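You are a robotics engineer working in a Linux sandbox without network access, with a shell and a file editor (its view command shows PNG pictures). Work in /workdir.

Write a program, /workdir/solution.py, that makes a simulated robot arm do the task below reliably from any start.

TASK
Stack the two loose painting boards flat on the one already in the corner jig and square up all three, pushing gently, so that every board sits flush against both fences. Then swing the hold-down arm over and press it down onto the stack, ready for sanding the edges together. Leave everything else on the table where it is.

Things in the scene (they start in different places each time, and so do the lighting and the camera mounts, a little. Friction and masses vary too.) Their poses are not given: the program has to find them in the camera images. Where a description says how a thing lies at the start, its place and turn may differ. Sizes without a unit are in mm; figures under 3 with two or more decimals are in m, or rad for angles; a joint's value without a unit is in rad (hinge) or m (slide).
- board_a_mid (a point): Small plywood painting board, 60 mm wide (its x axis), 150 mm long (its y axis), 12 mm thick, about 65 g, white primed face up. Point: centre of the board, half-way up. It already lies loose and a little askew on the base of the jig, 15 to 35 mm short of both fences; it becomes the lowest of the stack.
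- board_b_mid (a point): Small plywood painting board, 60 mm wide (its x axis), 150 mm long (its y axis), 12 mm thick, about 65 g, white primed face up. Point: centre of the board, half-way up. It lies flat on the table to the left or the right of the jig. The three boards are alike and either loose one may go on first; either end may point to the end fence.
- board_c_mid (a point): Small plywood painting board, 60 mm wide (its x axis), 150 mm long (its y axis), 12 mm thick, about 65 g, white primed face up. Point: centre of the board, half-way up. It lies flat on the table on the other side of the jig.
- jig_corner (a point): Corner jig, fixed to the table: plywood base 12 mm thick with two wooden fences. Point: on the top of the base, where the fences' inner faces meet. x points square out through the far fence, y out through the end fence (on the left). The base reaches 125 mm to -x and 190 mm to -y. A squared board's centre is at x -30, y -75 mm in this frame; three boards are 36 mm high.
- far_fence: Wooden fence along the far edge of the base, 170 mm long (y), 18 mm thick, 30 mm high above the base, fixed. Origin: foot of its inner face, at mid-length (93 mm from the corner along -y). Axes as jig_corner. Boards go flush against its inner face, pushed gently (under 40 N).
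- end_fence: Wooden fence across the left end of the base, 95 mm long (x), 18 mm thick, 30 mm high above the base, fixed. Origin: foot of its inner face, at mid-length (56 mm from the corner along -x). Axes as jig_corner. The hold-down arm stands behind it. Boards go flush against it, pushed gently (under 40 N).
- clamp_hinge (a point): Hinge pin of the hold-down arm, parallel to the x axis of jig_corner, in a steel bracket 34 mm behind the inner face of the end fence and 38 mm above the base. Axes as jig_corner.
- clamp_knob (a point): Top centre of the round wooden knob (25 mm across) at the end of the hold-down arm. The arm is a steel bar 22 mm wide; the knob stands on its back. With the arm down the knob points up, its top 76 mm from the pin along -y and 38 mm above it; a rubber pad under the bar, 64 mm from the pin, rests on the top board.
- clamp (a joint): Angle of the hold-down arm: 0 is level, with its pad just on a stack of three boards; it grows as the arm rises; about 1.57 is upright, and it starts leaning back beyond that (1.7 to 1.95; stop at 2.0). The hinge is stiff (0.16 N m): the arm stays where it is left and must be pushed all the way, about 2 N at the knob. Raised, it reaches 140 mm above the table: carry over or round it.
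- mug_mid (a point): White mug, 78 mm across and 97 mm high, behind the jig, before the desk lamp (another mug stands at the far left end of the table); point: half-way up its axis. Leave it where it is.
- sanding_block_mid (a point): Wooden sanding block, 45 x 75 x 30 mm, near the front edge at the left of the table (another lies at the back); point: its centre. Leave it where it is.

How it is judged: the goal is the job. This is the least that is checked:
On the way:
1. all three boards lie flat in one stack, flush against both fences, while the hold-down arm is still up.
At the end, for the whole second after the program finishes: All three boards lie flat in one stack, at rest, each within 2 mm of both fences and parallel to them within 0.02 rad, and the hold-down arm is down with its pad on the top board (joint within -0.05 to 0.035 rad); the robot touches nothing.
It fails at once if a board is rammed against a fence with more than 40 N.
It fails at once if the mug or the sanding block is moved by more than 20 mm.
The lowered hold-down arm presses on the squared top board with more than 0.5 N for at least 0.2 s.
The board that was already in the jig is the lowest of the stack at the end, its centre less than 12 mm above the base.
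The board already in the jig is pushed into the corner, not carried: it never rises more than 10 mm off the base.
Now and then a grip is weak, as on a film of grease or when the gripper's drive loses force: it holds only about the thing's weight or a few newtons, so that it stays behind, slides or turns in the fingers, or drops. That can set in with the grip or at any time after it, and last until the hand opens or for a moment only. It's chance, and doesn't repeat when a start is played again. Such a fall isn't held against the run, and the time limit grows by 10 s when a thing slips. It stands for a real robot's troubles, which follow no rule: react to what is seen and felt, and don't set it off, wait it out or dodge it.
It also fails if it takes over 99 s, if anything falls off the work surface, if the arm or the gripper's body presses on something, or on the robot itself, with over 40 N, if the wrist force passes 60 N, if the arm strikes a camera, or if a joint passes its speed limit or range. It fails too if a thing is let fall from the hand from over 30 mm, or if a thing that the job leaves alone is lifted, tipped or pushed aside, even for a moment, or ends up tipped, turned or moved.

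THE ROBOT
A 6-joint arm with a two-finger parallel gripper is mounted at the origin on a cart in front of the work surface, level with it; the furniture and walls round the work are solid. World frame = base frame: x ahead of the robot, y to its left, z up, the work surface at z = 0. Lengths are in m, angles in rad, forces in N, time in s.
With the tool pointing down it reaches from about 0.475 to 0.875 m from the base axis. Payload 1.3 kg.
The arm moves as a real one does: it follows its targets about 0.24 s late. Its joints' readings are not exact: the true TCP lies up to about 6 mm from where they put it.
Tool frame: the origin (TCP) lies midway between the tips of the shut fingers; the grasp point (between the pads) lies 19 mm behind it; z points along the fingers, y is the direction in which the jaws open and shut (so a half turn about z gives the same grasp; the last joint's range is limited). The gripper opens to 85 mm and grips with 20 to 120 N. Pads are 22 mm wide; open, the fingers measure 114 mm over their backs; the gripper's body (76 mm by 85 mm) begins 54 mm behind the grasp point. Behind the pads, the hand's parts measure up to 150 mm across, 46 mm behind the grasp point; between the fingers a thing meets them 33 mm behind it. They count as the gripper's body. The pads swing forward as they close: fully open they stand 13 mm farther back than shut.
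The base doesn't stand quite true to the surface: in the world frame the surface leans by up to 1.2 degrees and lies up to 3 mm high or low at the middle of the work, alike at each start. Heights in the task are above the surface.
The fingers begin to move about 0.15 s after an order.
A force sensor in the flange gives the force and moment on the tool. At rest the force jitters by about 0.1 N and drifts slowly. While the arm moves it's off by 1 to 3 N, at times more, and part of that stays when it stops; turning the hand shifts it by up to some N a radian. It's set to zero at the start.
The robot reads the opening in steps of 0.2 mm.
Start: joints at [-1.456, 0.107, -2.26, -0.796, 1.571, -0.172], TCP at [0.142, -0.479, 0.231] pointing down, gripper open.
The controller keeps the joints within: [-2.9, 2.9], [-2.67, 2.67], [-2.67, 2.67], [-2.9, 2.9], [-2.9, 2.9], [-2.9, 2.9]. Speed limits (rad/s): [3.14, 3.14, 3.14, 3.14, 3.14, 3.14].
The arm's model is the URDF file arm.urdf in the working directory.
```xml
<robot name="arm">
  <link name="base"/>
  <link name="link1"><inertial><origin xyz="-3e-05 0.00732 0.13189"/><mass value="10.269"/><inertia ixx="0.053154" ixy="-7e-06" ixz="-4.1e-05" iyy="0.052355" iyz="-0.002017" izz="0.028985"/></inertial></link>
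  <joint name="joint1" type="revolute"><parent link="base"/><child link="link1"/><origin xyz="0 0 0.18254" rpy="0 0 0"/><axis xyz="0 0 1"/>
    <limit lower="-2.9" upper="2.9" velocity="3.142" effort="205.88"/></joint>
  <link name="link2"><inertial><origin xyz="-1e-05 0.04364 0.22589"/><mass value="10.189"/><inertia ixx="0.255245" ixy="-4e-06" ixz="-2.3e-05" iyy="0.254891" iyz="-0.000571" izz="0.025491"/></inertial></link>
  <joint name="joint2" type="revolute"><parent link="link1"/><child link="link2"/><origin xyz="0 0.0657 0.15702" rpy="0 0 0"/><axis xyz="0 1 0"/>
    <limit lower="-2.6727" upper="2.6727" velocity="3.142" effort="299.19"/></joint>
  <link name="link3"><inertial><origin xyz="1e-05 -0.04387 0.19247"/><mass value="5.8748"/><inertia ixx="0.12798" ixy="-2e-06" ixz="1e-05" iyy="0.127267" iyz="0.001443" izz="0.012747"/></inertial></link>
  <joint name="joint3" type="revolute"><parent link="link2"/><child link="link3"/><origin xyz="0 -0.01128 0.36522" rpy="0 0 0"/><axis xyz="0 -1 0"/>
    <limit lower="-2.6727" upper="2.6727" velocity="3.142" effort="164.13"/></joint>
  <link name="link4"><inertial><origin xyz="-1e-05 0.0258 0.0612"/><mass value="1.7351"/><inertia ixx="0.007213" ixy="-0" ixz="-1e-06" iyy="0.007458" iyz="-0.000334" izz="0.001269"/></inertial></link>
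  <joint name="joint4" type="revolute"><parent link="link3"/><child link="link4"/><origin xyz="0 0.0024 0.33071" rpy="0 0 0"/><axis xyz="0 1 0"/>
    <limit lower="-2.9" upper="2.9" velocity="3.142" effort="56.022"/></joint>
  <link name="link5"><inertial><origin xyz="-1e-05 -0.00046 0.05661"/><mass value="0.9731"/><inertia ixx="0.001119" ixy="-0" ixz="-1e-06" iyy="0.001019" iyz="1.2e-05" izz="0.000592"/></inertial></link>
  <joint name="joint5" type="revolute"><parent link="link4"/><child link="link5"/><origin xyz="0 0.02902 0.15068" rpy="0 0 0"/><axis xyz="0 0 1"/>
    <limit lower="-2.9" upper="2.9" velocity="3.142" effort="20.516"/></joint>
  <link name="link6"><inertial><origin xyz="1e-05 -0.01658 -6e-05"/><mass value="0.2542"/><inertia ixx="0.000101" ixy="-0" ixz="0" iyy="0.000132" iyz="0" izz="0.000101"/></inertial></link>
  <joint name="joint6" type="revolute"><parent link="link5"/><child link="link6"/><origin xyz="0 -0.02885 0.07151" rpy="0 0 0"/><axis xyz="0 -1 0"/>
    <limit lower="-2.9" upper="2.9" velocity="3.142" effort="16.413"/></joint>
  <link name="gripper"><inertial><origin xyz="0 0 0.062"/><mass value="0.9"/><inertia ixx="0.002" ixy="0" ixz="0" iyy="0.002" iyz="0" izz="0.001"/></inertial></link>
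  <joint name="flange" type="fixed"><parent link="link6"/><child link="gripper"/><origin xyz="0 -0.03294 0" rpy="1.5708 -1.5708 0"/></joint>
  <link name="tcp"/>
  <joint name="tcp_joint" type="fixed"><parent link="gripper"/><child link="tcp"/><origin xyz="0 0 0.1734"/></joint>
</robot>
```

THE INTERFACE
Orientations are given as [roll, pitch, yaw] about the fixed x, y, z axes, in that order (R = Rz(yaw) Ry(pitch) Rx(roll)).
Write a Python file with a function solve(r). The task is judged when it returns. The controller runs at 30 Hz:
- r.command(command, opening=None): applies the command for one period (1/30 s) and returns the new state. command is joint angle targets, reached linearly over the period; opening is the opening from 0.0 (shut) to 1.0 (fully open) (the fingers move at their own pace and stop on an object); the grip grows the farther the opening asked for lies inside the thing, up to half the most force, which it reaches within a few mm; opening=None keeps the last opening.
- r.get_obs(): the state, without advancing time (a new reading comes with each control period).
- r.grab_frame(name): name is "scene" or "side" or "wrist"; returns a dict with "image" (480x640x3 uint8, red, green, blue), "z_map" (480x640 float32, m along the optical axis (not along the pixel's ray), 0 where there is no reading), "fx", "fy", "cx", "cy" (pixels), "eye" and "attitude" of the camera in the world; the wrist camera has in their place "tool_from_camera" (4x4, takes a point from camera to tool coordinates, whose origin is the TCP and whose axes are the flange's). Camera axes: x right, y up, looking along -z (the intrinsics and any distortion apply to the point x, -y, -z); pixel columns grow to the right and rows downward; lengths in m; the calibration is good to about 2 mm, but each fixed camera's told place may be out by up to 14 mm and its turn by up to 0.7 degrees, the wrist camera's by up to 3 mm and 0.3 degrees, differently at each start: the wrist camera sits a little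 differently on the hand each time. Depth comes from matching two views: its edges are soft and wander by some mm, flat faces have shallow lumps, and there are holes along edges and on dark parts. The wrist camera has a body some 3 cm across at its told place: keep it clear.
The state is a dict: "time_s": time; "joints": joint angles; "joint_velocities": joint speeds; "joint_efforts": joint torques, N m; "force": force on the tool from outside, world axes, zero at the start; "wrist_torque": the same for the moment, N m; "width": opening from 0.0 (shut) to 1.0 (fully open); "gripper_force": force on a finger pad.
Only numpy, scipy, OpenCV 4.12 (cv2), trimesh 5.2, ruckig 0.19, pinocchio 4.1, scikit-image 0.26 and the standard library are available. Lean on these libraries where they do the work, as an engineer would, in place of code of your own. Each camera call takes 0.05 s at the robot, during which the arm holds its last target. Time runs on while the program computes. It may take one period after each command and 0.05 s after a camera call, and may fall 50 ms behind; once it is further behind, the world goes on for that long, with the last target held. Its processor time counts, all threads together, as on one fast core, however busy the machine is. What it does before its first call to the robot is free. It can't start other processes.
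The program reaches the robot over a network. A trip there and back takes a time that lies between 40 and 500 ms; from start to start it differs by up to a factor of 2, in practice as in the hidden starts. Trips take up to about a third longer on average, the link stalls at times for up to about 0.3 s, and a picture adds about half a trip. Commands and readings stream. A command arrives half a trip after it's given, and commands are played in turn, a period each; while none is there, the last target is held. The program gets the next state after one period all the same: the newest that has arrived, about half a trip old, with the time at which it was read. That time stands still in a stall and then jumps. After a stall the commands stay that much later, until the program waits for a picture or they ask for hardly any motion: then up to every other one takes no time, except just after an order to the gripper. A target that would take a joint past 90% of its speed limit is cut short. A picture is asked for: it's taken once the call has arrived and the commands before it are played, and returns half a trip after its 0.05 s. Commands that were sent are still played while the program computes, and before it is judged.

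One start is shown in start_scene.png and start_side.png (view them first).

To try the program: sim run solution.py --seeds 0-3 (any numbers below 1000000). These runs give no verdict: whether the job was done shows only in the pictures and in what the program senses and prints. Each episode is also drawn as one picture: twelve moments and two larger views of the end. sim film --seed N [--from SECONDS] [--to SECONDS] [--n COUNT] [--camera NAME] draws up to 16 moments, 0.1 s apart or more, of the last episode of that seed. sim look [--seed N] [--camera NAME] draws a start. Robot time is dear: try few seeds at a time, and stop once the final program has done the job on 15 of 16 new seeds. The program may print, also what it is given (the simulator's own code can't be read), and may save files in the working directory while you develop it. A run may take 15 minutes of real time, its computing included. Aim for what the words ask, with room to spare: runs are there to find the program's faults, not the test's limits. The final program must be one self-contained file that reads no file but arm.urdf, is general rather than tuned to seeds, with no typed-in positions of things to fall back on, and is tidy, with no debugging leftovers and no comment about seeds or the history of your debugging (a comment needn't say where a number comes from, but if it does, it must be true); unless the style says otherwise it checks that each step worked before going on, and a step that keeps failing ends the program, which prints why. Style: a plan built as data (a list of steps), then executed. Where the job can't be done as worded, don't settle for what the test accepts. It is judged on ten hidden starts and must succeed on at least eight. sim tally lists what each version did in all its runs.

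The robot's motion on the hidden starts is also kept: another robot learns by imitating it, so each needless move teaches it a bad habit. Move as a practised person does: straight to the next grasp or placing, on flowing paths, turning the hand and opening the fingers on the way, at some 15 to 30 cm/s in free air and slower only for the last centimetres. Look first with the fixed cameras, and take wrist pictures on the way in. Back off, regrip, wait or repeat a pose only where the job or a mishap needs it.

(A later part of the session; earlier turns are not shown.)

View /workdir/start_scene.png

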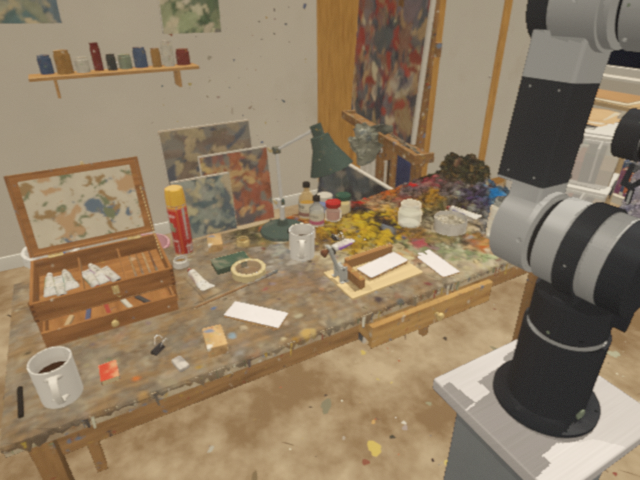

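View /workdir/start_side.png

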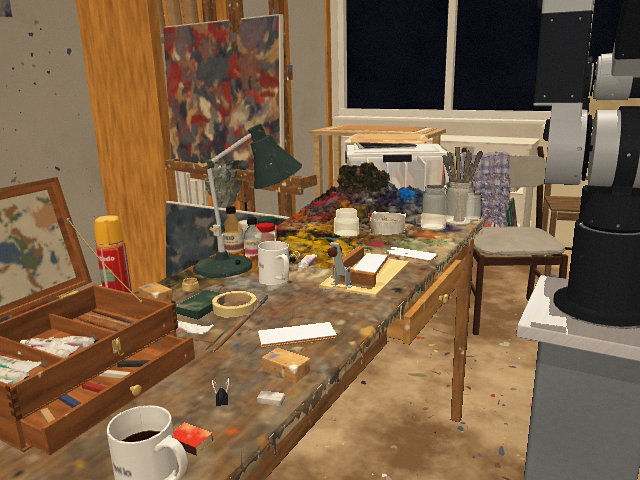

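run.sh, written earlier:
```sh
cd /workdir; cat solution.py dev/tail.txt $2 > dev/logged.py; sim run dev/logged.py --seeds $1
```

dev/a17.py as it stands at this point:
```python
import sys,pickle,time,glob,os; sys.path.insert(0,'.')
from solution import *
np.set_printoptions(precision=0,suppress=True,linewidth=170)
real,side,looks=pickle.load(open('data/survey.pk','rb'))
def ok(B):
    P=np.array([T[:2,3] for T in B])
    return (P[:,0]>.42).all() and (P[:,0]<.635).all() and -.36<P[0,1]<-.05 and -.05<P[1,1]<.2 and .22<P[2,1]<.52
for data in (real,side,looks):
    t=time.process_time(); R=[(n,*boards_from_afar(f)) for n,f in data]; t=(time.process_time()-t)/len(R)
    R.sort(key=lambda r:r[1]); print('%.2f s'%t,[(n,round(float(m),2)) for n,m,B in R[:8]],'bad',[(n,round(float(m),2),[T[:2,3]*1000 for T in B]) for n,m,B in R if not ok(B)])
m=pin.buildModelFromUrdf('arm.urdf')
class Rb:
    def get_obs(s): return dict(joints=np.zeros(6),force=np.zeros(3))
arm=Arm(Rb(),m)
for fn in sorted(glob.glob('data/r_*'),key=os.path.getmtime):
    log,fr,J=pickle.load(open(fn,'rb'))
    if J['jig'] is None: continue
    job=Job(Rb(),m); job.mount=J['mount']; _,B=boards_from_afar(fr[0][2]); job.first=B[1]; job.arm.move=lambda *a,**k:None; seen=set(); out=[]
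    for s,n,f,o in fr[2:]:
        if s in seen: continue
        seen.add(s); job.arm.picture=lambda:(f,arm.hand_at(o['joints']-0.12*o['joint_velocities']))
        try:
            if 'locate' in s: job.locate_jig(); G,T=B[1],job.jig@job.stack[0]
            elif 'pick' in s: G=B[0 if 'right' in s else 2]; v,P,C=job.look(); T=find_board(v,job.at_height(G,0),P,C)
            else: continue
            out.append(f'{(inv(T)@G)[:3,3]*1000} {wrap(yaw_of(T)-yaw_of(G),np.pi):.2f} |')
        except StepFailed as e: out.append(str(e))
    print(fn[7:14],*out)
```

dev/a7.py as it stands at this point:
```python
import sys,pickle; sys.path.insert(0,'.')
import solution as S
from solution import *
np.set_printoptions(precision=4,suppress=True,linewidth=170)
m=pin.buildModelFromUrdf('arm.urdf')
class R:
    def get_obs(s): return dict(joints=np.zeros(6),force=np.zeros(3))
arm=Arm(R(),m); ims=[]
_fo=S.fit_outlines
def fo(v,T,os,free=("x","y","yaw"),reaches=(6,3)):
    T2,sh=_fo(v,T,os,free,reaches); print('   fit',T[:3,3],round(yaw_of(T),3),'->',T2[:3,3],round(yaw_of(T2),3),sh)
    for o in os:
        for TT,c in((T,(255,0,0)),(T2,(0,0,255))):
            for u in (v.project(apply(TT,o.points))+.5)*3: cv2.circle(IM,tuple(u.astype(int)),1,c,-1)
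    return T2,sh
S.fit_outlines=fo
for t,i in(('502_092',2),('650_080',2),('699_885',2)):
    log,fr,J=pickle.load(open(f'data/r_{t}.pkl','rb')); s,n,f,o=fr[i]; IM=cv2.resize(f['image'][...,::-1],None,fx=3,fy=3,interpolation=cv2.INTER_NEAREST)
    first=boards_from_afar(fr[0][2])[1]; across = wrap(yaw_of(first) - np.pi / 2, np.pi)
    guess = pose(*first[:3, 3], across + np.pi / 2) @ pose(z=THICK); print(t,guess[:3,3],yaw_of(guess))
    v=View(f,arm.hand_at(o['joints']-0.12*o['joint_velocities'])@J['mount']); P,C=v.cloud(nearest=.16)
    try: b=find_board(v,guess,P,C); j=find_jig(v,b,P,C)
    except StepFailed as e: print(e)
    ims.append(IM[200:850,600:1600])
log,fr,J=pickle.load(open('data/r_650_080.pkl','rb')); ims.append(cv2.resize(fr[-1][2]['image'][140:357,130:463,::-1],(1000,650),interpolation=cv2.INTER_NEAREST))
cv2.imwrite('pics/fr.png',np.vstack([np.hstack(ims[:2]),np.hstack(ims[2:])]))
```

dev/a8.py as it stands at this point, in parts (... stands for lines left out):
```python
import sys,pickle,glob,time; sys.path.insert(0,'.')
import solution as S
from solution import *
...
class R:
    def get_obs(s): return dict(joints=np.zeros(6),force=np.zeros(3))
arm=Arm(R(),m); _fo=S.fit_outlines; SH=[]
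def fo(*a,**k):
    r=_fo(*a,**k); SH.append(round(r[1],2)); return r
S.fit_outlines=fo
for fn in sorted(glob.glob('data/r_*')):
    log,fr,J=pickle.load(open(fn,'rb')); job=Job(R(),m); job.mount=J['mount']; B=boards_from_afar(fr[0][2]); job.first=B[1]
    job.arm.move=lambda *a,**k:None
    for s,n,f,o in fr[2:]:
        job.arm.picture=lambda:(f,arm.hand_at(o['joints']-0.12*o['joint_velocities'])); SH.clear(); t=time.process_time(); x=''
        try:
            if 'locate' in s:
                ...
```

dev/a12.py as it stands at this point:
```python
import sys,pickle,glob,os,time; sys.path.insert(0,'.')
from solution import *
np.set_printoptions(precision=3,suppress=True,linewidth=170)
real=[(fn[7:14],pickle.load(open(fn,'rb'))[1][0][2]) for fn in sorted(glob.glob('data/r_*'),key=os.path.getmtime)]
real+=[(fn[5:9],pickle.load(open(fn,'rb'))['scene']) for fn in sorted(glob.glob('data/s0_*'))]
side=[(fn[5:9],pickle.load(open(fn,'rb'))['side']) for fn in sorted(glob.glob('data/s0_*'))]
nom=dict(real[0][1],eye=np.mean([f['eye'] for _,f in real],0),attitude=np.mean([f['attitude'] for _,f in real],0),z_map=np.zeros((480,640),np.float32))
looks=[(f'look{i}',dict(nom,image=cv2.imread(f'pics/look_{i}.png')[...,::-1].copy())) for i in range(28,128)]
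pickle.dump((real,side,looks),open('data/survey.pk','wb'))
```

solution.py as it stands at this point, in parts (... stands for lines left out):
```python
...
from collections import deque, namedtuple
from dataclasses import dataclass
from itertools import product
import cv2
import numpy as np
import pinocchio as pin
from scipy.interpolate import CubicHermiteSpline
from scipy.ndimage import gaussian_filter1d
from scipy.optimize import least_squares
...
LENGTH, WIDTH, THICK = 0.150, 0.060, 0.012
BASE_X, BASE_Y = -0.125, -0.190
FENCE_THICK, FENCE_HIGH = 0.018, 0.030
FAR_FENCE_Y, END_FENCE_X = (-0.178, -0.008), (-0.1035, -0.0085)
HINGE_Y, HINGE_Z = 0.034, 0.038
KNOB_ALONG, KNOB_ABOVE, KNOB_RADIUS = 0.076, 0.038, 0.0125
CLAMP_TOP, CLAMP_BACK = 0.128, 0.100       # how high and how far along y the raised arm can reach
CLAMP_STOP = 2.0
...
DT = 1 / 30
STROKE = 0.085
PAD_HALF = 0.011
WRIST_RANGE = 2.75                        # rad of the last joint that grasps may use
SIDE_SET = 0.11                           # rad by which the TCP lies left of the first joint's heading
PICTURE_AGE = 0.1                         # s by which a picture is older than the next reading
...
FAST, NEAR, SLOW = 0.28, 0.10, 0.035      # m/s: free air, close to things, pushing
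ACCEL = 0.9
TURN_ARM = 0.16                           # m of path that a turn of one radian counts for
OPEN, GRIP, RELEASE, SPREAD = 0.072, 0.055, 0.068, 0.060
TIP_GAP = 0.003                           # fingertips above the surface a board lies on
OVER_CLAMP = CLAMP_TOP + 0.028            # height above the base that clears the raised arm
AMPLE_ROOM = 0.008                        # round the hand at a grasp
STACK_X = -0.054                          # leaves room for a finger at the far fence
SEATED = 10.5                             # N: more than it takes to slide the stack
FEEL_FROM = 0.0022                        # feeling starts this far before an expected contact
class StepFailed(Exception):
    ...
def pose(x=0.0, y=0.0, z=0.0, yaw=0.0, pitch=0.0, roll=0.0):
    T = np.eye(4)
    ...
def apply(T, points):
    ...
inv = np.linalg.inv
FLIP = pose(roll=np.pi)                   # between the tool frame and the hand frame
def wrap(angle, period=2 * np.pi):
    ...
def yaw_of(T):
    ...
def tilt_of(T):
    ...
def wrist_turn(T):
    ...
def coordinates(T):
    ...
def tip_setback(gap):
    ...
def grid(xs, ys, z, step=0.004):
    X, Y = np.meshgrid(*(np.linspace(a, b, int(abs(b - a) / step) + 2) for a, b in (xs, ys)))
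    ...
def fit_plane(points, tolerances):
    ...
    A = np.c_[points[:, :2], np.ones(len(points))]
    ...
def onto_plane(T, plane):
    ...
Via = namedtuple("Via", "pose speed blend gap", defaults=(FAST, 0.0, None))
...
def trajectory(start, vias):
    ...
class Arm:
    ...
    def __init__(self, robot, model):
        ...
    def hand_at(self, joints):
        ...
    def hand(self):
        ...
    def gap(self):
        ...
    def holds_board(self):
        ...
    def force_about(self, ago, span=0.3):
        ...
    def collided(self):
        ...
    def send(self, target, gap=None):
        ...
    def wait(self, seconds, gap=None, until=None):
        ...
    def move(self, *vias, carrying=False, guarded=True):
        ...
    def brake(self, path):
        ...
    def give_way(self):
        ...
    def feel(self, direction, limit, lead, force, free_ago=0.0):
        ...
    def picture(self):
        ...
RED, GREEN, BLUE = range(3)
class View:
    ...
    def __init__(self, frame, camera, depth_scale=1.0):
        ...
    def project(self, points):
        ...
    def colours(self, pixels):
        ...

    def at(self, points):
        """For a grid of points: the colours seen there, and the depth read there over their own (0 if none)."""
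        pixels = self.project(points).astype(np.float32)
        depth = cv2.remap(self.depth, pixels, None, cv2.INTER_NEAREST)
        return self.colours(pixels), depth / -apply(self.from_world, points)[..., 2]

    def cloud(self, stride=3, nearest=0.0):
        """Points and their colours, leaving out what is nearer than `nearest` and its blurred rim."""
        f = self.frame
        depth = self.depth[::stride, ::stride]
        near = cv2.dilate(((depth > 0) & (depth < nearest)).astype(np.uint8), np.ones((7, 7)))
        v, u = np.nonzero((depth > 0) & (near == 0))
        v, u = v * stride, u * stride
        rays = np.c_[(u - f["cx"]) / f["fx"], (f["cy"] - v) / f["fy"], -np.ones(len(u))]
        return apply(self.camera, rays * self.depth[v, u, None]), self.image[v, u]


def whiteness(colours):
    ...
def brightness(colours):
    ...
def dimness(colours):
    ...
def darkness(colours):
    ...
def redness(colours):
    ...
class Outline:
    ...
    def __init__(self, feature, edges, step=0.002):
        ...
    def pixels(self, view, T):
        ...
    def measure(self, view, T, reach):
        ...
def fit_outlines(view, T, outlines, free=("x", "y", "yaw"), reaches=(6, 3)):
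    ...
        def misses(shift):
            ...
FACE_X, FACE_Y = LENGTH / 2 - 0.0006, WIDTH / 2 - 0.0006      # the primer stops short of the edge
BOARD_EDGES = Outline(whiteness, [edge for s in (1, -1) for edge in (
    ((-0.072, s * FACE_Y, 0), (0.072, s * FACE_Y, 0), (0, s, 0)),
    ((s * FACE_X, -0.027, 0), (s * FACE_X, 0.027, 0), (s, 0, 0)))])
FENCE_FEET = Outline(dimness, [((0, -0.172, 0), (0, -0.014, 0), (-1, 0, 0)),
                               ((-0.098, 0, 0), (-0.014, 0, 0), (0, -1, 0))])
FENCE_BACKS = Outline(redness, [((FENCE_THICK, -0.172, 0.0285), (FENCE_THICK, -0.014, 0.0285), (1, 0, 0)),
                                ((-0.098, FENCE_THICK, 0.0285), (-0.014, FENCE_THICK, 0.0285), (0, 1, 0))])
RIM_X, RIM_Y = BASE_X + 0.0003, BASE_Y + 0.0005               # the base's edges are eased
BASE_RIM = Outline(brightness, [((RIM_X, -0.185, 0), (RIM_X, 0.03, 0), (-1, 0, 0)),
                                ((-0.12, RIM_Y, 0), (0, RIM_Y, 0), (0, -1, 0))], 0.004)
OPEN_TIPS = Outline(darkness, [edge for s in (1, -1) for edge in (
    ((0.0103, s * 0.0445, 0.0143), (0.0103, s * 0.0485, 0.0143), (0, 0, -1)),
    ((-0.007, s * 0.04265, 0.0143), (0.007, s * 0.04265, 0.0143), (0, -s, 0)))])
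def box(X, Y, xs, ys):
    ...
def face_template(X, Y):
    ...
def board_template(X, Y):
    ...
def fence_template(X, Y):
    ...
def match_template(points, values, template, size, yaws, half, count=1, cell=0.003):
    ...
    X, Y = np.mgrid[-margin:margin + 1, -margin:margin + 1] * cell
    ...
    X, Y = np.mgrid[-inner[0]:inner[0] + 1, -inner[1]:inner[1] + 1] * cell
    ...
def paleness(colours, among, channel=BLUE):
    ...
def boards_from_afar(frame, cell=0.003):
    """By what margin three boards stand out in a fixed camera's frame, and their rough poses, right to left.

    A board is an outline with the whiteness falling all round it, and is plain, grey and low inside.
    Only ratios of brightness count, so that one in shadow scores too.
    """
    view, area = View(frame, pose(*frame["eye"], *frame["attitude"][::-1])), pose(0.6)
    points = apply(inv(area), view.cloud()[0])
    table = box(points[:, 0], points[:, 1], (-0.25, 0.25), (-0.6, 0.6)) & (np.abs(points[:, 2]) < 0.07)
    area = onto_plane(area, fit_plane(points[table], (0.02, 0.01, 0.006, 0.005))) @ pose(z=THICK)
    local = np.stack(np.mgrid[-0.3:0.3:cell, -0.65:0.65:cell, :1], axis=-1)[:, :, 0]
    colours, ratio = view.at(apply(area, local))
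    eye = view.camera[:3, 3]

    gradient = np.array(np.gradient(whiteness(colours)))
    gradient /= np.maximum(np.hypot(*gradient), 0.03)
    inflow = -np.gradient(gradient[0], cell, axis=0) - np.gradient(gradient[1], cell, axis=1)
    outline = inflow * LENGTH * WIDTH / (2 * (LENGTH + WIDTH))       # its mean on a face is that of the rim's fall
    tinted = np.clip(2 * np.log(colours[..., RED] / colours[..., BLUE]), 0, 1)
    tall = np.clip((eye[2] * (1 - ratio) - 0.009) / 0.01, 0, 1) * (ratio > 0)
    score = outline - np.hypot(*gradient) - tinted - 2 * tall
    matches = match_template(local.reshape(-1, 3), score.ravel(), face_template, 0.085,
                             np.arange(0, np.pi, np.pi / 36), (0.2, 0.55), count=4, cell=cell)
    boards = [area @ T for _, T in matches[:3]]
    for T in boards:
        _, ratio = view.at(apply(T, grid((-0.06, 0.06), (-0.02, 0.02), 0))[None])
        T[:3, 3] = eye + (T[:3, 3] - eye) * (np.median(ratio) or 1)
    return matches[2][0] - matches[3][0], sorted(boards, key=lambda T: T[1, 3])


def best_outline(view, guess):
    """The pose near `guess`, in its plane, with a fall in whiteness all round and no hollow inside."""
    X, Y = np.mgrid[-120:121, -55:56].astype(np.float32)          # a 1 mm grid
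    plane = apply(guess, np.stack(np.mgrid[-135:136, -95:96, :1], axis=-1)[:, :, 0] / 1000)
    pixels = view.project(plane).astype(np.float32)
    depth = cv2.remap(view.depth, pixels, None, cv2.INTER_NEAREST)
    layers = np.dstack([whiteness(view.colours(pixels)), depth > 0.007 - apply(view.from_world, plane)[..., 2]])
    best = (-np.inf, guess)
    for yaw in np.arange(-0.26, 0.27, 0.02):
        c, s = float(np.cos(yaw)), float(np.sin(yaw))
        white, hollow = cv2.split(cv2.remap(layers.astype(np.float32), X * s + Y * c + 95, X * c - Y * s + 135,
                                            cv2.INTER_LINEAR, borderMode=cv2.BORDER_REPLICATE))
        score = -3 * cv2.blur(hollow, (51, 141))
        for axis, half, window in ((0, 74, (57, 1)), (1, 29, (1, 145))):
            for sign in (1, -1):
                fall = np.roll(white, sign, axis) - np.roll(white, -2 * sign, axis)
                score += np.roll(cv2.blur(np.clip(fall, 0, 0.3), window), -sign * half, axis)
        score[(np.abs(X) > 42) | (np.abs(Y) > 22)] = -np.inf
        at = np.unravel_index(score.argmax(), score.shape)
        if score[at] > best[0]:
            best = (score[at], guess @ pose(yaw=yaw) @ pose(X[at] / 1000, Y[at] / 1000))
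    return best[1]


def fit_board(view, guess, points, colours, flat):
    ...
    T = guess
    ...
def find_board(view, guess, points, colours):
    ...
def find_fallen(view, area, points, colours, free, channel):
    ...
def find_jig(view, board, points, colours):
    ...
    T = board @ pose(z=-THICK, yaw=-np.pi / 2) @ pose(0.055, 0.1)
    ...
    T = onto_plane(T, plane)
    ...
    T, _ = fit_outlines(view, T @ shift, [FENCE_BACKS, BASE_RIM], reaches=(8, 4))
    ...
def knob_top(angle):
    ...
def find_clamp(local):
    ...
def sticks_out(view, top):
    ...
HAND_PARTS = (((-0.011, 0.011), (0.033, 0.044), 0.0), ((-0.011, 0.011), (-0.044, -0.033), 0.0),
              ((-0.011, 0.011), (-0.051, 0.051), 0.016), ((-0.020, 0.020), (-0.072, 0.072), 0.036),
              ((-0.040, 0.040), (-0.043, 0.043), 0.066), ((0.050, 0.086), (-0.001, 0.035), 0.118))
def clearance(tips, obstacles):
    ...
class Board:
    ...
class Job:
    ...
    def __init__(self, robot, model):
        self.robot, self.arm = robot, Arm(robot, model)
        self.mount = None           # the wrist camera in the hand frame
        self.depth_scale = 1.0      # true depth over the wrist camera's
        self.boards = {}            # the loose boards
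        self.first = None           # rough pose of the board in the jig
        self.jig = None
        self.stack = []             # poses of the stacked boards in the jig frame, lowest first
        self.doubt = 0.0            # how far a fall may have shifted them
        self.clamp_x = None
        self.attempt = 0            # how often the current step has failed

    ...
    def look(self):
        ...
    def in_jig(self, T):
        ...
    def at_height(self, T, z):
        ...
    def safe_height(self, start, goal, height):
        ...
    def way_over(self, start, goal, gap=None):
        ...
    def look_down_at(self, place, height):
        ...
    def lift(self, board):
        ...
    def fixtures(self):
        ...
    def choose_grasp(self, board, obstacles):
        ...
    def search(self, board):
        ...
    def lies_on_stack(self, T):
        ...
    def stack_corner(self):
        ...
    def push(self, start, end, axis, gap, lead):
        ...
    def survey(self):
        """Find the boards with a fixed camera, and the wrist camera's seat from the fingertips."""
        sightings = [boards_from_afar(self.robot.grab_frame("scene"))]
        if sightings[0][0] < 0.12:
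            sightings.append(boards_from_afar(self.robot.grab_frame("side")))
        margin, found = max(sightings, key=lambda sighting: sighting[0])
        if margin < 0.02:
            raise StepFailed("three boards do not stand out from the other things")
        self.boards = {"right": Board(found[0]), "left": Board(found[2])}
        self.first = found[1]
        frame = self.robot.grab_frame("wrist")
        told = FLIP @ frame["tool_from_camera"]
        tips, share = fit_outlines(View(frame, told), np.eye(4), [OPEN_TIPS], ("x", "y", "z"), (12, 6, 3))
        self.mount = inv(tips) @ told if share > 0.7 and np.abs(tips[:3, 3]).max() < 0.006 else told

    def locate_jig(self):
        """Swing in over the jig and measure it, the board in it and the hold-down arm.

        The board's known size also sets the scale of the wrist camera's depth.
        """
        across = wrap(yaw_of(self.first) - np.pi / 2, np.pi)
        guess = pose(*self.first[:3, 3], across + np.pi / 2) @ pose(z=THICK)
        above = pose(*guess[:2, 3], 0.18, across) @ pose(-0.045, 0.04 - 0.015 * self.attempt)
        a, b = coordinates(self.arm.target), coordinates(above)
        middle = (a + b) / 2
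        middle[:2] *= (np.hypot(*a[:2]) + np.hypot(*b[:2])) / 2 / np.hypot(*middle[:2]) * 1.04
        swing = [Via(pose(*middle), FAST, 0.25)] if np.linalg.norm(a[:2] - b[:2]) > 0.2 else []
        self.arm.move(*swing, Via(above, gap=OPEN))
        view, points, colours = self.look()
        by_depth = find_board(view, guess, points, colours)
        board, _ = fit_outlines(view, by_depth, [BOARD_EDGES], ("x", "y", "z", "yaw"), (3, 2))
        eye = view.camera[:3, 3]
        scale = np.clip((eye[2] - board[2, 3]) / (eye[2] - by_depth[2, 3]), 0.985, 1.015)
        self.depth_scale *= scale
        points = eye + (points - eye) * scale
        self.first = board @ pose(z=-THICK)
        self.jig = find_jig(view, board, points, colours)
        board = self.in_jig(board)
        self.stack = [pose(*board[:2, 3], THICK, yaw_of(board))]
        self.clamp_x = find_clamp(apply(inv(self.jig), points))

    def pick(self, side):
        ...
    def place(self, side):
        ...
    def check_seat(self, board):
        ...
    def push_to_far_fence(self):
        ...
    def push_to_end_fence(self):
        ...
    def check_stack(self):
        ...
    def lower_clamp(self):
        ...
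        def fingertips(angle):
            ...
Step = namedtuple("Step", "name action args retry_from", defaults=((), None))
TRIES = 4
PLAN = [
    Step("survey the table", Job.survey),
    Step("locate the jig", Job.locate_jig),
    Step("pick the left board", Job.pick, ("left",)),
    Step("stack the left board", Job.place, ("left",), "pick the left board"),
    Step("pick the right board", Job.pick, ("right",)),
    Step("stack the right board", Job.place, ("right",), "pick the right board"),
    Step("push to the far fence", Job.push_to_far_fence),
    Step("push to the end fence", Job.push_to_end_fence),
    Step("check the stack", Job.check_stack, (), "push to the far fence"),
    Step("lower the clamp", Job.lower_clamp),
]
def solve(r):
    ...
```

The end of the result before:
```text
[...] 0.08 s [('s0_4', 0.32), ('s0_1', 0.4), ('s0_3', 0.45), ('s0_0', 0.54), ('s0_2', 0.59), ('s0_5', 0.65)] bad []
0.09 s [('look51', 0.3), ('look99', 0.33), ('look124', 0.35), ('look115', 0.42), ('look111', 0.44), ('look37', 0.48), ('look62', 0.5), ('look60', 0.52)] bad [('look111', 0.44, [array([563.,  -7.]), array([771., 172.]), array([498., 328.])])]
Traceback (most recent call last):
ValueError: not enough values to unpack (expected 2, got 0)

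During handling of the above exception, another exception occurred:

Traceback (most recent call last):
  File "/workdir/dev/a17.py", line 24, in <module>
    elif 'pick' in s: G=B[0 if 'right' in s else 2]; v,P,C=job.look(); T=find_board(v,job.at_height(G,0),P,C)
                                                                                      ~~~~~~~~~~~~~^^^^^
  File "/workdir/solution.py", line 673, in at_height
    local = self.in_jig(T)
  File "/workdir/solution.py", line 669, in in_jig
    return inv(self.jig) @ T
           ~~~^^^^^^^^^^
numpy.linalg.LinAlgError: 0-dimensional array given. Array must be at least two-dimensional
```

```bash
cd /workdir && sed -i "s/job.mount=J\['mount'\]; _,B/job.mount=J['mount']; job.jig=J['jig']; _,B/" dev/a17.py && sed -i 's/^for data in (real,side,looks):/for data in ():/' dev/a17.py && python dev/a17.py
```

```text
699_885 no board where one was expected [-7. 10.  6.] 0.00 | [-13. -11.  -3.] -0.04 |
502_092 [ -4. -10.  -5.] 0.06 | [  2. -15.  -5.] -0.04 | [-16.  -2. -10.] -0.07 |
592_212 no board where one was expected [  4. -15.   1.] 0.00 | [-10. -15.   4.] -0.01 |
594_163 no board where one was expected [-0. -1.  2.] 0.03 | [-5.  4.  2.] 0.01 |
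650_080 no board where one was expected [ 5. -5.  3.] 0.02 | [ 4. -6.  7.] 0.02 |
771_946 [  9.   1. -11.] -0.01 | [ 0. -9. -8.] 0.04 | [ -1.  -4. -15.] -0.01 |
782_250 no board where one was expected [-5.  6.  6.] -0.05 | [5. 6. 1.] 0.04 |
859_018 [ -9.   1. -12.] 0.02 | [-5. -1. -5.] 0.02 | [-1. 14. -7.] -0.01 |
503_229 no board where one was expected [  7. -15.  12.] 0.04 | [  1. -19.   9.] 0.03 |
802_126 too few depth readings on a flat face [-19.  -3.  13.] 0.04 | [ -7. -21.  16.] -0.01 |
831_169 no board where one was expected [ 3. -2.  8.] -0.05 |
841_142 [-6. -1. -5.] 0.01 | [-2. -2. -7.] 0.02 | [ 1. -9. -5.] -0.11 |
666_105 [ 9. -8. -2.] -0.01 | [  6. -11.   1.] 0.05 | [-9. -7. -6.] -0.06 |
911_030 [-14.   4.  -7.] 0.03 | [-8.  7. -2.] 0.02 | [-13.  -6. -10.] -0.06 |
578_041 no board where one was expected [  1. -17.   5.] 0.05 | [15. -8.  6.] 0.01 |
709_899 [  1.  -8. -12.] -0.01 | [  9.  -6. -10.] -0.03 | [  1.  -4. -16.] -0.03 |
692_126 no board where one was expected [-2. -4.  9.] 0.03 | [-8.  8. 10.] -0.01 |
551_101 no board where one was expected [-4. -9.  2.] 0.00 | [-10.   2.   7.] 0.01 |
825_981 no board where one was expected [-12.  -3.  16.] -0.00 | [ -8. -15.  15.] -0.05 |
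671_921 [ 5.  2. -6.] -0.02 | [ 8.  2. -7.] -0.04 | [ 5.  2. -4.] -0.02 |
625_041 [ -3.  -9. -10.] -0.00 | [10. -8. -6.] -0.01 | [-18.  -1. -13.] 0.06 |
758_995 the jig's fences are not clear [-5. -5. 14.] -0.01 | [ -4. -10.  10.] 0.01 |
```

```bash
cd /workdir && python - <<'E'
s=open('solution.py').read()
def rep(o,n):
    global s
    assert s.count(o)==1,o
    s=s.replace(o,n)
rep("guess = pose(*self.first[:3, 3], across + np.pi / 2) @ pose(z=THICK)","guess = pose(*self.first[:2, 3], 2 * THICK, across + np.pi / 2)")
rep("        self.first = board @ pose(z=-THICK)\n","        self.first = board\n")
rep('''    pixels = view.project(plane).astype(np.float32)
    depth = cv2.remap(view.depth, pixels, None, cv2.INTER_NEAREST)
    layers = np.dstack([whiteness(view.colours(pixels)), depth > 0.007 - apply(view.from_world, plane)[..., 2]])
''','''    colours, beyond = view.at(plane)
    layers = np.dstack([whiteness(colours), beyond > 0.007])
''')
rep('''the colours seen there, and the depth read there over their own (0 if none)."""''','''the colours seen there, and how much deeper that lies (nan if unknown)."""''')
rep('''        return self.colours(pixels), depth / -apply(self.from_world, points)[..., 2]
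''','''        return self.colours(pixels), np.where(depth > 0, depth + apply(self.from_world, points)[..., 2], np.nan)
''')
rep('''    colours, ratio = view.at(apply(area, local))
    eye = view.camera[:3, 3]
''','''    colours, height = view.at(apply(area, local))
''')
open('/tmp/unused.py','w').write(s)
E
python - <<'E'
s=open('/workdir/solution.py').read()
def rep(o,n):
    global s
    assert s.count(o)==1,o
    s=s.replace(o,n)
rep("guess = pose(*self.first[:3, 3], across + np.pi / 2) @ pose(z=THICK)","guess = pose(*self.first[:2, 3], 2 * THICK, across + np.pi / 2)")
rep("        self.first = board @ pose(z=-THICK)\n","        self.first = board\n")
rep('''    pixels = view.project(plane).astype(np.float32)
    depth = cv2.remap(view.depth, pixels, None, cv2.INTER_NEAREST)
    layers = np.dstack([whiteness(view.colours(pixels)), depth > 0.007 - apply(view.from_world, plane)[..., 2]])
''','''    colours, ratio = view.at(plane)
    layers = np.dstack([whiteness(colours), ratio > 1 - 0.007 / (view.from_world @ guess)[2, 3]])
''')
rep('''    def cloud(self, stride=3, nearest=0.0):''','''    def cloud(self, nearest=0.0, stride=3):''')
open('/workdir/solution.py','w').write(s)
E
cd /workdir; grep -n "self.first" solution.py; awk 'length>120' solution.py; python dev/a17.py
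```

```text
652:        self.first = None           # rough pose of the board in the jig
799:        self.first = found[1]
810:        across = wrap(yaw_of(self.first) - np.pi / 2, np.pi)
811:        guess = pose(*self.first[:2, 3], 2 * THICK, across + np.pi / 2)
825:        self.first = board
699_885 [-9.  8.  1.] -0.01 | [-7. 10.  6.] 0.00 | [-13. -11.  -3.] -0.04 |
502_092 [ -4. -10.  -5.] 0.06 | [  2. -15.  -5.] -0.04 | [-16.  -2. -10.] -0.07 |
592_212 [ -1. -16.   2.] -0.03 | [  4. -15.  -0.] 0.00 | [-10. -15.   2.] -0.01 |
594_163 [-2.  2.  6.] 0.01 | [-0. -1.  3.] 0.03 | [-6.  4.  3.] 0.00 |
650_080 [ 1. -9.  4.] 0.03 | [ 6. -5.  4.] 0.02 | [ 4. -6.  7.] 0.02 |
771_946 [  9.   1. -11.] -0.01 | [ 0. -9. -8.] 0.04 | [ -1.  -4. -15.] -0.01 |
782_250 [-0.  5.  4.] -0.00 | [-5.  6.  6.] -0.05 | [5. 6. 1.] 0.04 |
859_018 [ -9.   1. -12.] 0.02 | [-5. -1. -5.] 0.02 | [-1. 14. -7.] -0.01 |
503_229 [  3. -21.   8.] -0.02 | [  7. -15.  13.] 0.05 | [  1. -19.  10.] 0.03 |
802_126 [-13. -16.  13.] -0.02 | [-19.  -3.  10.] 0.04 | [ -7. -21.  13.] -0.01 |
831_169 [-5. -3.  4.] -0.00 | [ 3. -2.  8.] -0.05 |
841_142 [-6. -1. -5.] 0.01 | [-2. -2. -7.] 0.02 | [ 1. -9. -5.] -0.11 |
666_105 [ 9. -8. -2.] -0.01 | [  6. -11.   1.] 0.05 | [-9. -7. -6.] -0.06 |
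911_030 [-14.   4.  -7.] 0.03 | [-8.  7. -2.] 0.02 | [-13.  -6. -10.] -0.06 |
578_041 [  9. -13.   6.] 0.03 | [  1. -17.   6.] 0.05 | [16. -8.  7.] 0.01 |
709_899 [  1.  -8. -12.] -0.01 | [  9.  -6. -10.] -0.03 | [  1.  -4. -16.] -0.03 |
692_126 [-4.  4.  9.] 0.04 | [-2. -4.  9.] 0.03 | [-8.  8. 10.] -0.01 |
551_101 [-9. -3.  8.] -0.01 | [ -4. -10.   3.] 0.00 | [-10.   2.   8.] 0.01 |
825_981 [-16.   1.  16.] 0.03 | [-12.  -3.  14.] -0.00 | [ -8. -15.  14.] -0.05 |
671_921 [ 5.  2. -6.] -0.02 | [ 8.  2. -7.] -0.04 | [ 5.  2. -4.] -0.02 |
625_041 [ -3.  -9. -10.] -0.00 | [10. -8. -6.] -0.01 | [-18.  -1. -13.] 0.06 |
758_995 [-7. -6. 14.] 0.01 | [-5. -5. 19.] -0.01 | [ -2. -10.  14.] 0.02 |
```

```bash
cd /workdir && sed -i 's/# rough pose of the board in the jig/# pose of the board in the jig/' solution.py && sh dev/run.sh 106,223,234,283 | grep -v "feel err"; sim tally | tail -2
```

```text
seed 106: ran (40.35 s, 0.11 s of it while the program computed)
  peaks (forces smoothed over 0.04 s; joint_speed as a share of its limit): {'wrist_N': 16.57, 'joint_speed': 0.53}
  printed:
        0.0 survey the table: 
        0.0 locate the jig: jig [0.6246 0.1841 0.0107] -0.118 n [ 0.0035 -0.0143] A [-0.0569 -0.0911] 0.138 clamp -0.0301
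        4.4 pick the left board: [0.4956 0.4327 0.0124] 2.68 tilt 0.000 inhand [0.02   0.     0.0142] room 0.0082
        8.4 stack the left board: inhand [ 0.02   -0.      0.0132]
       13.4 pick the right board: [ 0.5092 -0.1093  0.0076] 0.16 tilt 0.000 inhand [-0.      0.      0.0142] room 0.0566
       18.0 stack the right board: inhand [-0.      0.      0.0137]
       22.2 push to the far fence: 
       26.8 push to the end fence: 
       31.2 check the stack: top gaps [ 0.0652 -0.036   0.8884] yaw -0.0021
       32.9 lower the clamp: 
    Done: the stack is square and clamped.
    tag 507_049
seed 223: ran (38.63 s, 0.06 s of it while the program computed)
  peaks (forces smoothed over 0.04 s; joint_speed as a share of its limit): {'wrist_N': 23.08, 'joint_speed': 0.54}
  printed:
        0.0 survey the table: 
        0.0 locate the jig: jig [0.6114 0.1725 0.0116] -0.069 n [ 0.004  -0.0135] A [-0.0588 -0.0917] 0.103 clamp -0.0300
        4.1 pick the left board: [0.5233 0.3941 0.0131] 0.69 tilt 0.000 inhand [0.     0.     0.0142] room 0.0531
        8.1 stack the left board: inhand [0.     0.     0.0128]
       12.9 pick the right board: [ 0.5544 -0.1595  0.008 ] 1.53 tilt 0.000 inhand [0.     0.     0.0142] room 0.0365
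       16.9 stack the right board: inhand [ 0.     -0.      0.0126]
       20.7 push to the far fence: 
       25.4 push to the end fence: 
       29.7 check the stack: top gaps [-0.0108  0.0407  0.5722] yaw -0.0033
       31.2 lower the clamp: 
    Done: the stack is square and clamped.
    tag 641_017
seed 234: ran (39.82 s, 0.11 s of it while the program computed)
  peaks (forces smoothed over 0.04 s; joint_speed as a share of its limit): {'wrist_N': 16.35, 'joint_speed': 0.54}
  printed:
        0.0 survey the table: 
        0.0 locate the jig: jig [0.5942 0.1584 0.0111] -0.073 n [-0.0001 -0.0085] A [-0.054  -0.0946] -0.003 clamp -0.0302
        4.2 pick the left board: [0.5092 0.4057 0.0128] 1.63 tilt 0.000 inhand [ 0.     -0.      0.0142] room 0.0980
        8.5 stack the left board: inhand [-0.     -0.      0.0129]
       13.6 pick the right board: [ 0.5171 -0.172   0.0075] 1.44 tilt 0.000 inhand [0.     0.     0.0142] room 0.0698
       17.2 stack the right board: inhand [0.     0.     0.0133]
       21.4 push to the far fence: 
       26.1 push to the end fence: 
       30.6 check the stack: top gaps [ 0.6818 -0.114   0.1587] yaw -0.0011
       32.3 lower the clamp: 
    Done: the stack is square and clamped.
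    tag 728_056
seed 283: ran (40.31 s, 0.13 s of it while the program computed)
  peaks (forces smoothed over 0.04 s; joint_speed as a share of its limit): {'wrist_N': 21.69, 'joint_speed': 0.53}
  printed:
        0.0 survey the table: 
        0.0 locate the jig: jig [0.5888 0.1072 0.0112] 0.150 n [ 0.0014 -0.0142] A [-0.0506 -0.1038] -0.024 clamp -0.0298
        4.3 pick the left board: [0.4847 0.3261 0.0126] 1.15 tilt 0.000 inhand [-0.      0.      0.0142] room 0.0547
        8.3 stack the left board: inhand [-0.      0.      0.0129]
       13.3 pick the right board: [ 0.4438 -0.3007  0.0068] 1.57 tilt 0.000 inhand [0.     0.     0.0142] room 0.0589
       17.5 stack the right board: inhand [-0.     -0.      0.0129]
       21.9 push to the far fence: 
       26.3 push to the end fence: 
       31.0 check the stack: top gaps [-0.0766 -0.1907  0.5909] yaw -0.0043
       32.6 lower the clamp: 
    Done: the stack is square and clamped.
    tag 884_986
seed 106 drawn, picture: /workdir/pics/film_52_106.png
seed 223 drawn, picture: /workdir/pics/film_52_223.png
seed 234 drawn, picture: /workdir/pics/film_52_234.png
seed 283 drawn, picture: /workdir/pics/film_52_283.png
4 run
version 14, dev/logged.py: 4 runs, on seeds 106,223,234,283; peak wrist force 23 N, highest fall 0 mm, largest shift of a thing to be left alone 0 mm
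The program as it stands hasn't run.
```

```bash
cd /workdir && cat > dev/a18.py <<'E'
import sys,pickle; sys.path.insert(0,'.')
from solution import *
for t in '507_049 641_017 728_056 884_986'.split():
    log,fr,J=pickle.load(open(f'data/r_{t}.pkl','rb')); print(t,[(n,round(float(boards_from_afar(f)[0]),2)) for s,n,f,o in fr if n!='wrist'])
E
python dev/a18.py; sed -i 's/job.first=B\[1\]$/job.first=B[1]; job.jig=J["jig"]/; s/B=boards_from_afar(fr\[0\]\[2\])/B=boards_from_afar(fr[0][2])[1]/' dev/a8.py; python dev/a8.py | grep -E "507_049|641_017|728_056|884_986|758_995"
```

```text
507_049 [('scene', 0.26)]
641_017 [('scene', 0.13)]
728_056 [('scene', 0.4)]
884_986 [('scene', 0.11), ('side', 0.13)]
507_049 locate the jig [624.69 184.03  10.74] -0.1178 0.9995 [array([0.33, 0.22]), array([0.01, 0.14]), array([-0.16, -0.27])] [np.float64(1.0), np.float64(1.0), np.float64(0.92), np.float64(0.96)] 0.27 s
507_049 pick the left board [495.67 432.83  12.54] 2.678 -2.2 [np.float64(0.99)] 0.11 s
507_049 pick the right board [ 509.23 -109.37    7.63] 0.16 0.7 [np.float64(0.74)] 0.11 s
507_049 check the stack [ 0.12 -0.05  0.73] -0.0022 [np.float64(0.81), np.float64(0.67)] 0.11 s
641_017 locate the jig [611.48 172.47  11.6 ] -0.0694 0.9979 [array([0.05, 0.18]), array([0.58, 0.09]), array([-0.38, -0.55])] [np.float64(1.0), np.float64(1.0), np.float64(0.88), np.float64(0.98)] 0.31 s
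641_017 pick the left board [523.6  394.15  13.38] 0.693 -1.6 [np.float64(0.98)] 0.11 s
641_017 pick the right board [ 554.41 -159.45    8.04] 1.529 0.7 [np.float64(0.57)] 0.10 s
641_017 check the stack [0.11 0.02 0.27] -0.0032 [np.float64(0.81), np.float64(0.62)] 0.13 s
728_056 locate the jig [594.25 158.32  11.17] -0.0729 0.9993 [array([0.17, 0.17]), array([0.09, 0.04]), array([-0.41, -0.55])] [np.float64(1.0), np.float64(1.0), np.float64(1.0), np.float64(1.0)] 0.30 s
728_056 pick the left board [509.43 405.8   13.06] 1.627 -0.1 [np.float64(0.97)] 0.14 s
728_056 pick the right board [ 517.25 -172.04    7.55] 1.442 -0.9 [np.float64(0.89)] 0.13 s
728_056 check the stack [ 0.77 -0.15 -0.16] -0.0013 [np.float64(0.79), np.float64(0.7)] 0.12 s
758_995 locate the jig [538.87 246.72  11.43] 0.0953 1.0021 [array([0.13, 0.66]), array([ 0.63, -0.03]), array([-0.17, -0.13])] [np.float64(0.95), np.float64(0.96), np.float64(0.98), np.float64(0.98)] 0.31 s
758_995 pick the left board [522.2  424.06  12.66] 1.648 -0.4 [np.float64(0.98)] 0.13 s
758_995 pick the right board [554.41 -79.33   8.94] 0.628 0.5 [np.float64(0.64)] 0.12 s
758_995 pick the right board [554.53 -80.69   8.62] 0.635 0.1 [np.float64(0.62)] 0.12 s
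758_995 check the stack [ 0.21 -0.19  0.07] -0.0029 [np.float64(0.8), np.float64(0.72)] 0.10 s
884_986 locate the jig [588.75 107.21  11.14] 0.1499 0.9964 [array([0.05, 0.92]), array([0.36, 0.72]), array([-0.37, -0.09])] [np.float64(1.0), np.float64(1.0), np.float64(0.85), np.float64(0.91)] 0.29 s
884_986 pick the left board [484.77 326.14  12.7 ] 1.151 -1.7 [np.float64(1.0)] 0.12 s
884_986 pick the right board  the board's outline is not clear [np.float64(0.18)] 0.13 s
884_986 check the stack [-0.04 -0.21  0.45] -0.0043 [np.float64(0.82), np.float64(0.61)] 0.12 s
```

```bash
cd /workdir && cat > dev/a19.py <<'E'
import sys,pickle; sys.path.insert(0,'.')
import solution as S
from solution import *
_m=S.match_template; M=[]; F=[]
def mt(*a,**k):
    k['count']=5; r=_m(*a,**k); M[:]=r; F[:]=[a[1]]; return r
S.match_template=mt
rows=[]
for t,i in (('884_986',0),('884_986',1),('641_017',0)):
    f=pickle.load(open(f'data/r_{t}.pkl','rb'))[1][i][2]; boards_from_afar(f)
    print(t,*[f"{s:.2f}({T[0,3]+.6:.2f},{T[1,3]:.2f})" for s,T in M])
    v=View(f,pose(*f['eye'],*f['attitude'][::-1])); im=f['image'][...,::-1].copy()
    for k,(s,T) in enumerate(M):
        p=v.project(apply(pose(.6)@T,[(x*.085,y*.04,.018) for x,y in((1,1),(1,-1),(-1,-1),(-1,1))]))
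        cv2.polylines(im,[p.astype(np.int32)],True,(0,0,255) if k<3 else (255,0,0))
    fl=F[0].reshape(200,-1)[::-1,::-1]; fl=cv2.resize(np.clip((fl+4)*40,0,255).astype(np.uint8),(1040,480))
    rows.append(np.hstack([im,cv2.cvtColor(fl,cv2.COLOR_GRAY2BGR)]))
cv2.imwrite('pics/o.png',np.vstack(rows))
E
python dev/a19.py
```

View /workdir/pics/o.png

```text
884_986 0.41(0.49,0.32) 0.30(0.56,-0.02) -0.36(0.65,-0.33) -0.47(0.44,-0.25) -0.49(0.73,0.22)
884_986 0.14(0.47,0.35) -0.27(0.42,-0.25) -0.27(0.54,-0.01) -0.40(0.52,-0.39) -0.52(0.59,-0.28)
641_017 0.29(0.53,0.38) 0.28(0.56,0.07) -0.34(0.55,-0.16) -0.47(0.65,-0.33) -0.65(0.66,-0.44)
```

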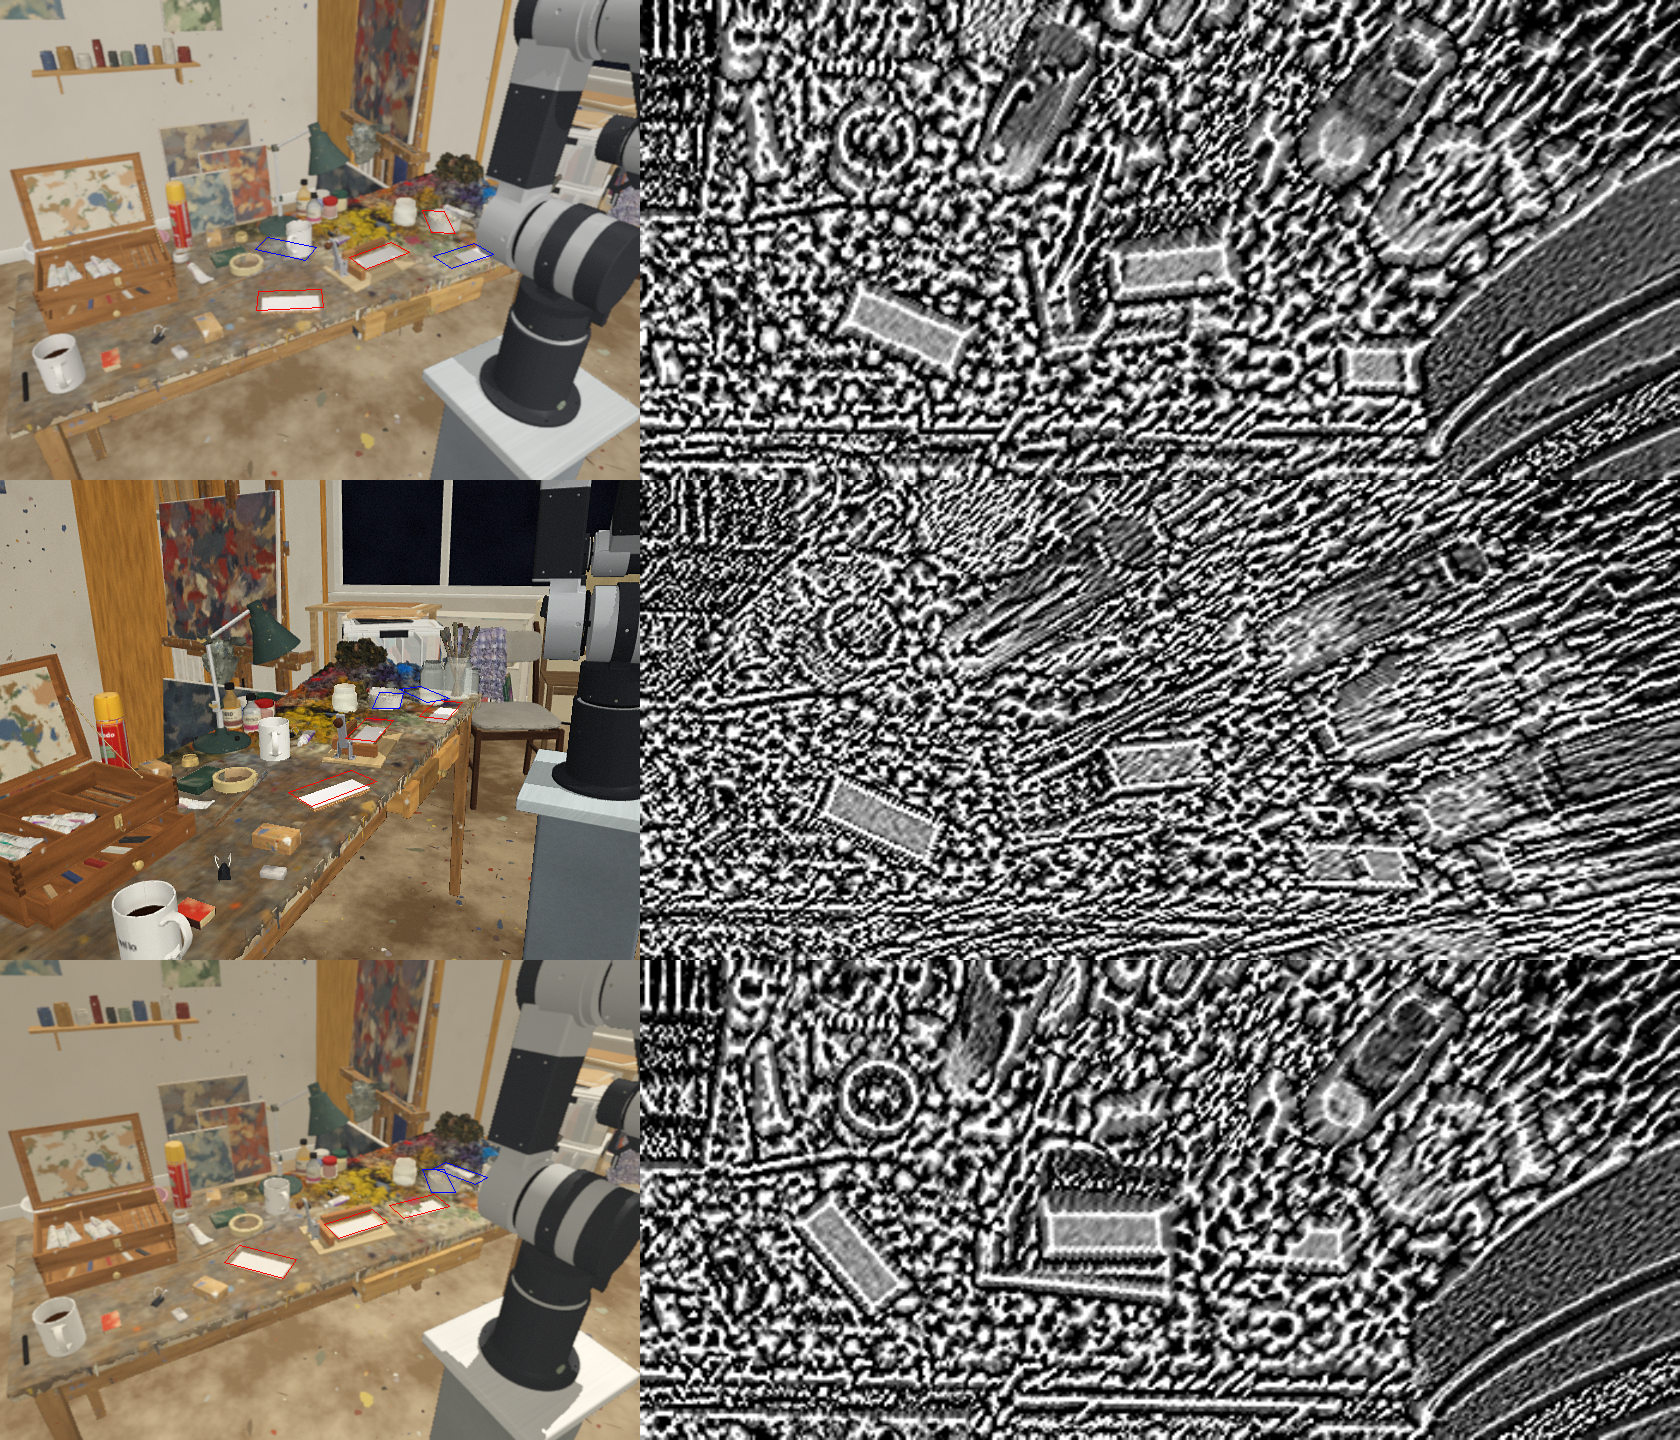

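```bash
cd /workdir && cat > dev/a20.py <<'E'
import sys,pickle,glob,os; sys.path.insert(0,'.')
import numpy as np,cv2
from multiprocessing import Pool
cv2.setNumThreads(1)
src=open('solution.py').read()
real,side,looks=pickle.load(open('data/survey.pk','rb')); real=real[:23]
for t in '641_017 728_056 884_986'.split():
    fr=pickle.load(open(f'data/r_{t}.pkl','rb'))[1]; real.append((t,fr[0][2]))
side.append(('884',fr[1][2]))
def ok(B):
    P=np.array([T[:2,3] for T in B])
    return (P[:,0]>.41).all() and (P[:,0]<.635).all() and -.34<P[0,1]<-.05 and -.05<P[1,1]<.2 and .22<P[2,1]<.52
def f(a):
    g={'__name__':'__main__'}; exec(src.replace("- 0.009) / 0.01, 0, 1)",f"- {a[0]}) / {a[1]}, 0, 1)").replace("2 * tall",f"{a[2]} * tall"),g); o=[]
    for data in(real,side):
        R=sorted((round(float(m if ok(B) else -m),2),n) for n,fr in data for m,B in [g['boards_from_afar'](fr)]); o.append(R[:5 if data is real else 3])
    return a,o
with Pool(4) as p:
    for r in p.map(f,[(h,w,t) for h in(.009,.006,.003,0) for w in (.01,.02) for t in (1,2)],1): print(*r)
E
OMP_NUM_THREADS=1 python dev/a20.py
```

```text
(0.009, 0.01, 1) [[(-0.1, '884_986'), (0.08, '641_017'), (0.11, '507_049'), (0.2, '758_995'), (0.27, '825_981')], [(0.02, '884'), (0.3, 's0_1'), (0.32, 's0_4')]]
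(0.009, 0.01, 2) [[(-0.11, '884_986'), (0.13, '641_017'), (0.2, '758_995'), (0.26, '507_049'), (0.31, '825_981')], [(0.13, '884'), (0.32, 's0_4'), (0.4, 's0_1')]]
(0.009, 0.02, 1) [[(-0.09, '884_986'), (0.03, '507_049'), (0.05, '641_017'), (0.2, '758_995'), (0.25, '825_981')], [(-0.02, '884'), (0.2, 's0_1'), (0.27, 's0_4')]]
(0.009, 0.02, 2) [[(-0.12, '884_986'), (0.08, '641_017'), (0.19, '507_049'), (0.2, '758_995'), (0.27, '825_981')], [(0.06, '884'), (0.3, 's0_1'), (0.32, 's0_4')]]
(0.006, 0.01, 1) [[(-0.06, '884_986'), (0.15, '507_049'), (0.16, '641_017'), (0.2, '758_995'), (0.36, '825_981')], [(0.09, '884'), (0.32, 's0_4'), (0.36, 's0_1')]]
(0.006, 0.01, 2) [[(0.03, '884_986'), (0.2, '758_995'), (0.26, '507_049'), (0.29, '641_017'), (0.45, '728_056')], [(0.15, '884'), (0.32, 's0_4'), (0.45, 's0_1')]]
(0.006, 0.02, 1) [[(-0.07, '884_986'), (0.07, '507_049'), (0.09, '641_017'), (0.2, '758_995'), (0.29, '825_981')], [(-0.02, '884'), (0.26, 's0_1'), (0.32, 's0_4')]]
(0.006, 0.02, 2) [[(-0.09, '884_986'), (0.16, '641_017'), (0.2, '758_995'), (0.26, '507_049'), (0.36, '825_981')], [(0.14, '884'), (0.32, 's0_4'), (0.4, 's0_1')]]
(0.003, 0.01, 1) [[(-0.01, '884_986'), (0.19, '507_049'), (0.2, '758_995'), (0.3, '641_017'), (0.45, '728_056')], [(0.14, '884'), (0.32, 's0_4'), (0.43, 's0_1')]]
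(0.003, 0.01, 2) [[(0.12, '884_986'), (0.2, '758_995'), (0.26, '507_049'), (0.42, '641_017'), (0.45, '728_056')], [(0.12, '884'), (0.32, 's0_4'), (0.46, 's0_1')]]
(0.003, 0.02, 1) [[(-0.04, '884_986'), (0.12, '507_049'), (0.16, '641_017'), (0.2, '758_995'), (0.37, '825_981')], [(0.05, '884'), (0.32, 's0_1'), (0.32, 's0_4')]]
(0.003, 0.02, 2) [[(0.04, '884_986'), (0.2, '758_995'), (0.26, '507_049'), (0.3, '641_017'), (0.45, '728_056')], [(0.13, '884'), (0.32, 's0_4'), (0.43, 's0_1')]]
(0, 0.01, 1) [[(-0.03, '884_986'), (0.2, '758_995'), (0.23, '507_049'), (0.42, '641_017'), (0.44, '728_056')], [(0.09, '884'), (0.32, 's0_4'), (0.47, 's0_1')]]
(0, 0.01, 2) [[(0.03, '825_981'), (0.11, '884_986'), (0.14, '728_056'), (0.2, '758_995'), (0.22, '594_163')], [(-0.03, '884'), (0.26, 's0_5'), (0.27, 's0_3')]]
(0, 0.02, 1) [[(-0.01, '884_986'), (0.16, '507_049'), (0.2, '758_995'), (0.26, '641_017'), (0.45, '728_056')], [(0.07, '884'), (0.32, 's0_4'), (0.39, 's0_1')]]
(0, 0.02, 2) [[(0.09, '884_986'), (0.2, '758_995'), (0.26, '507_049'), (0.42, '641_017'), (0.44, '728_056')], [(0.08, '884'), (0.32, 's0_4'), (0.45, 's0_1')]]
```

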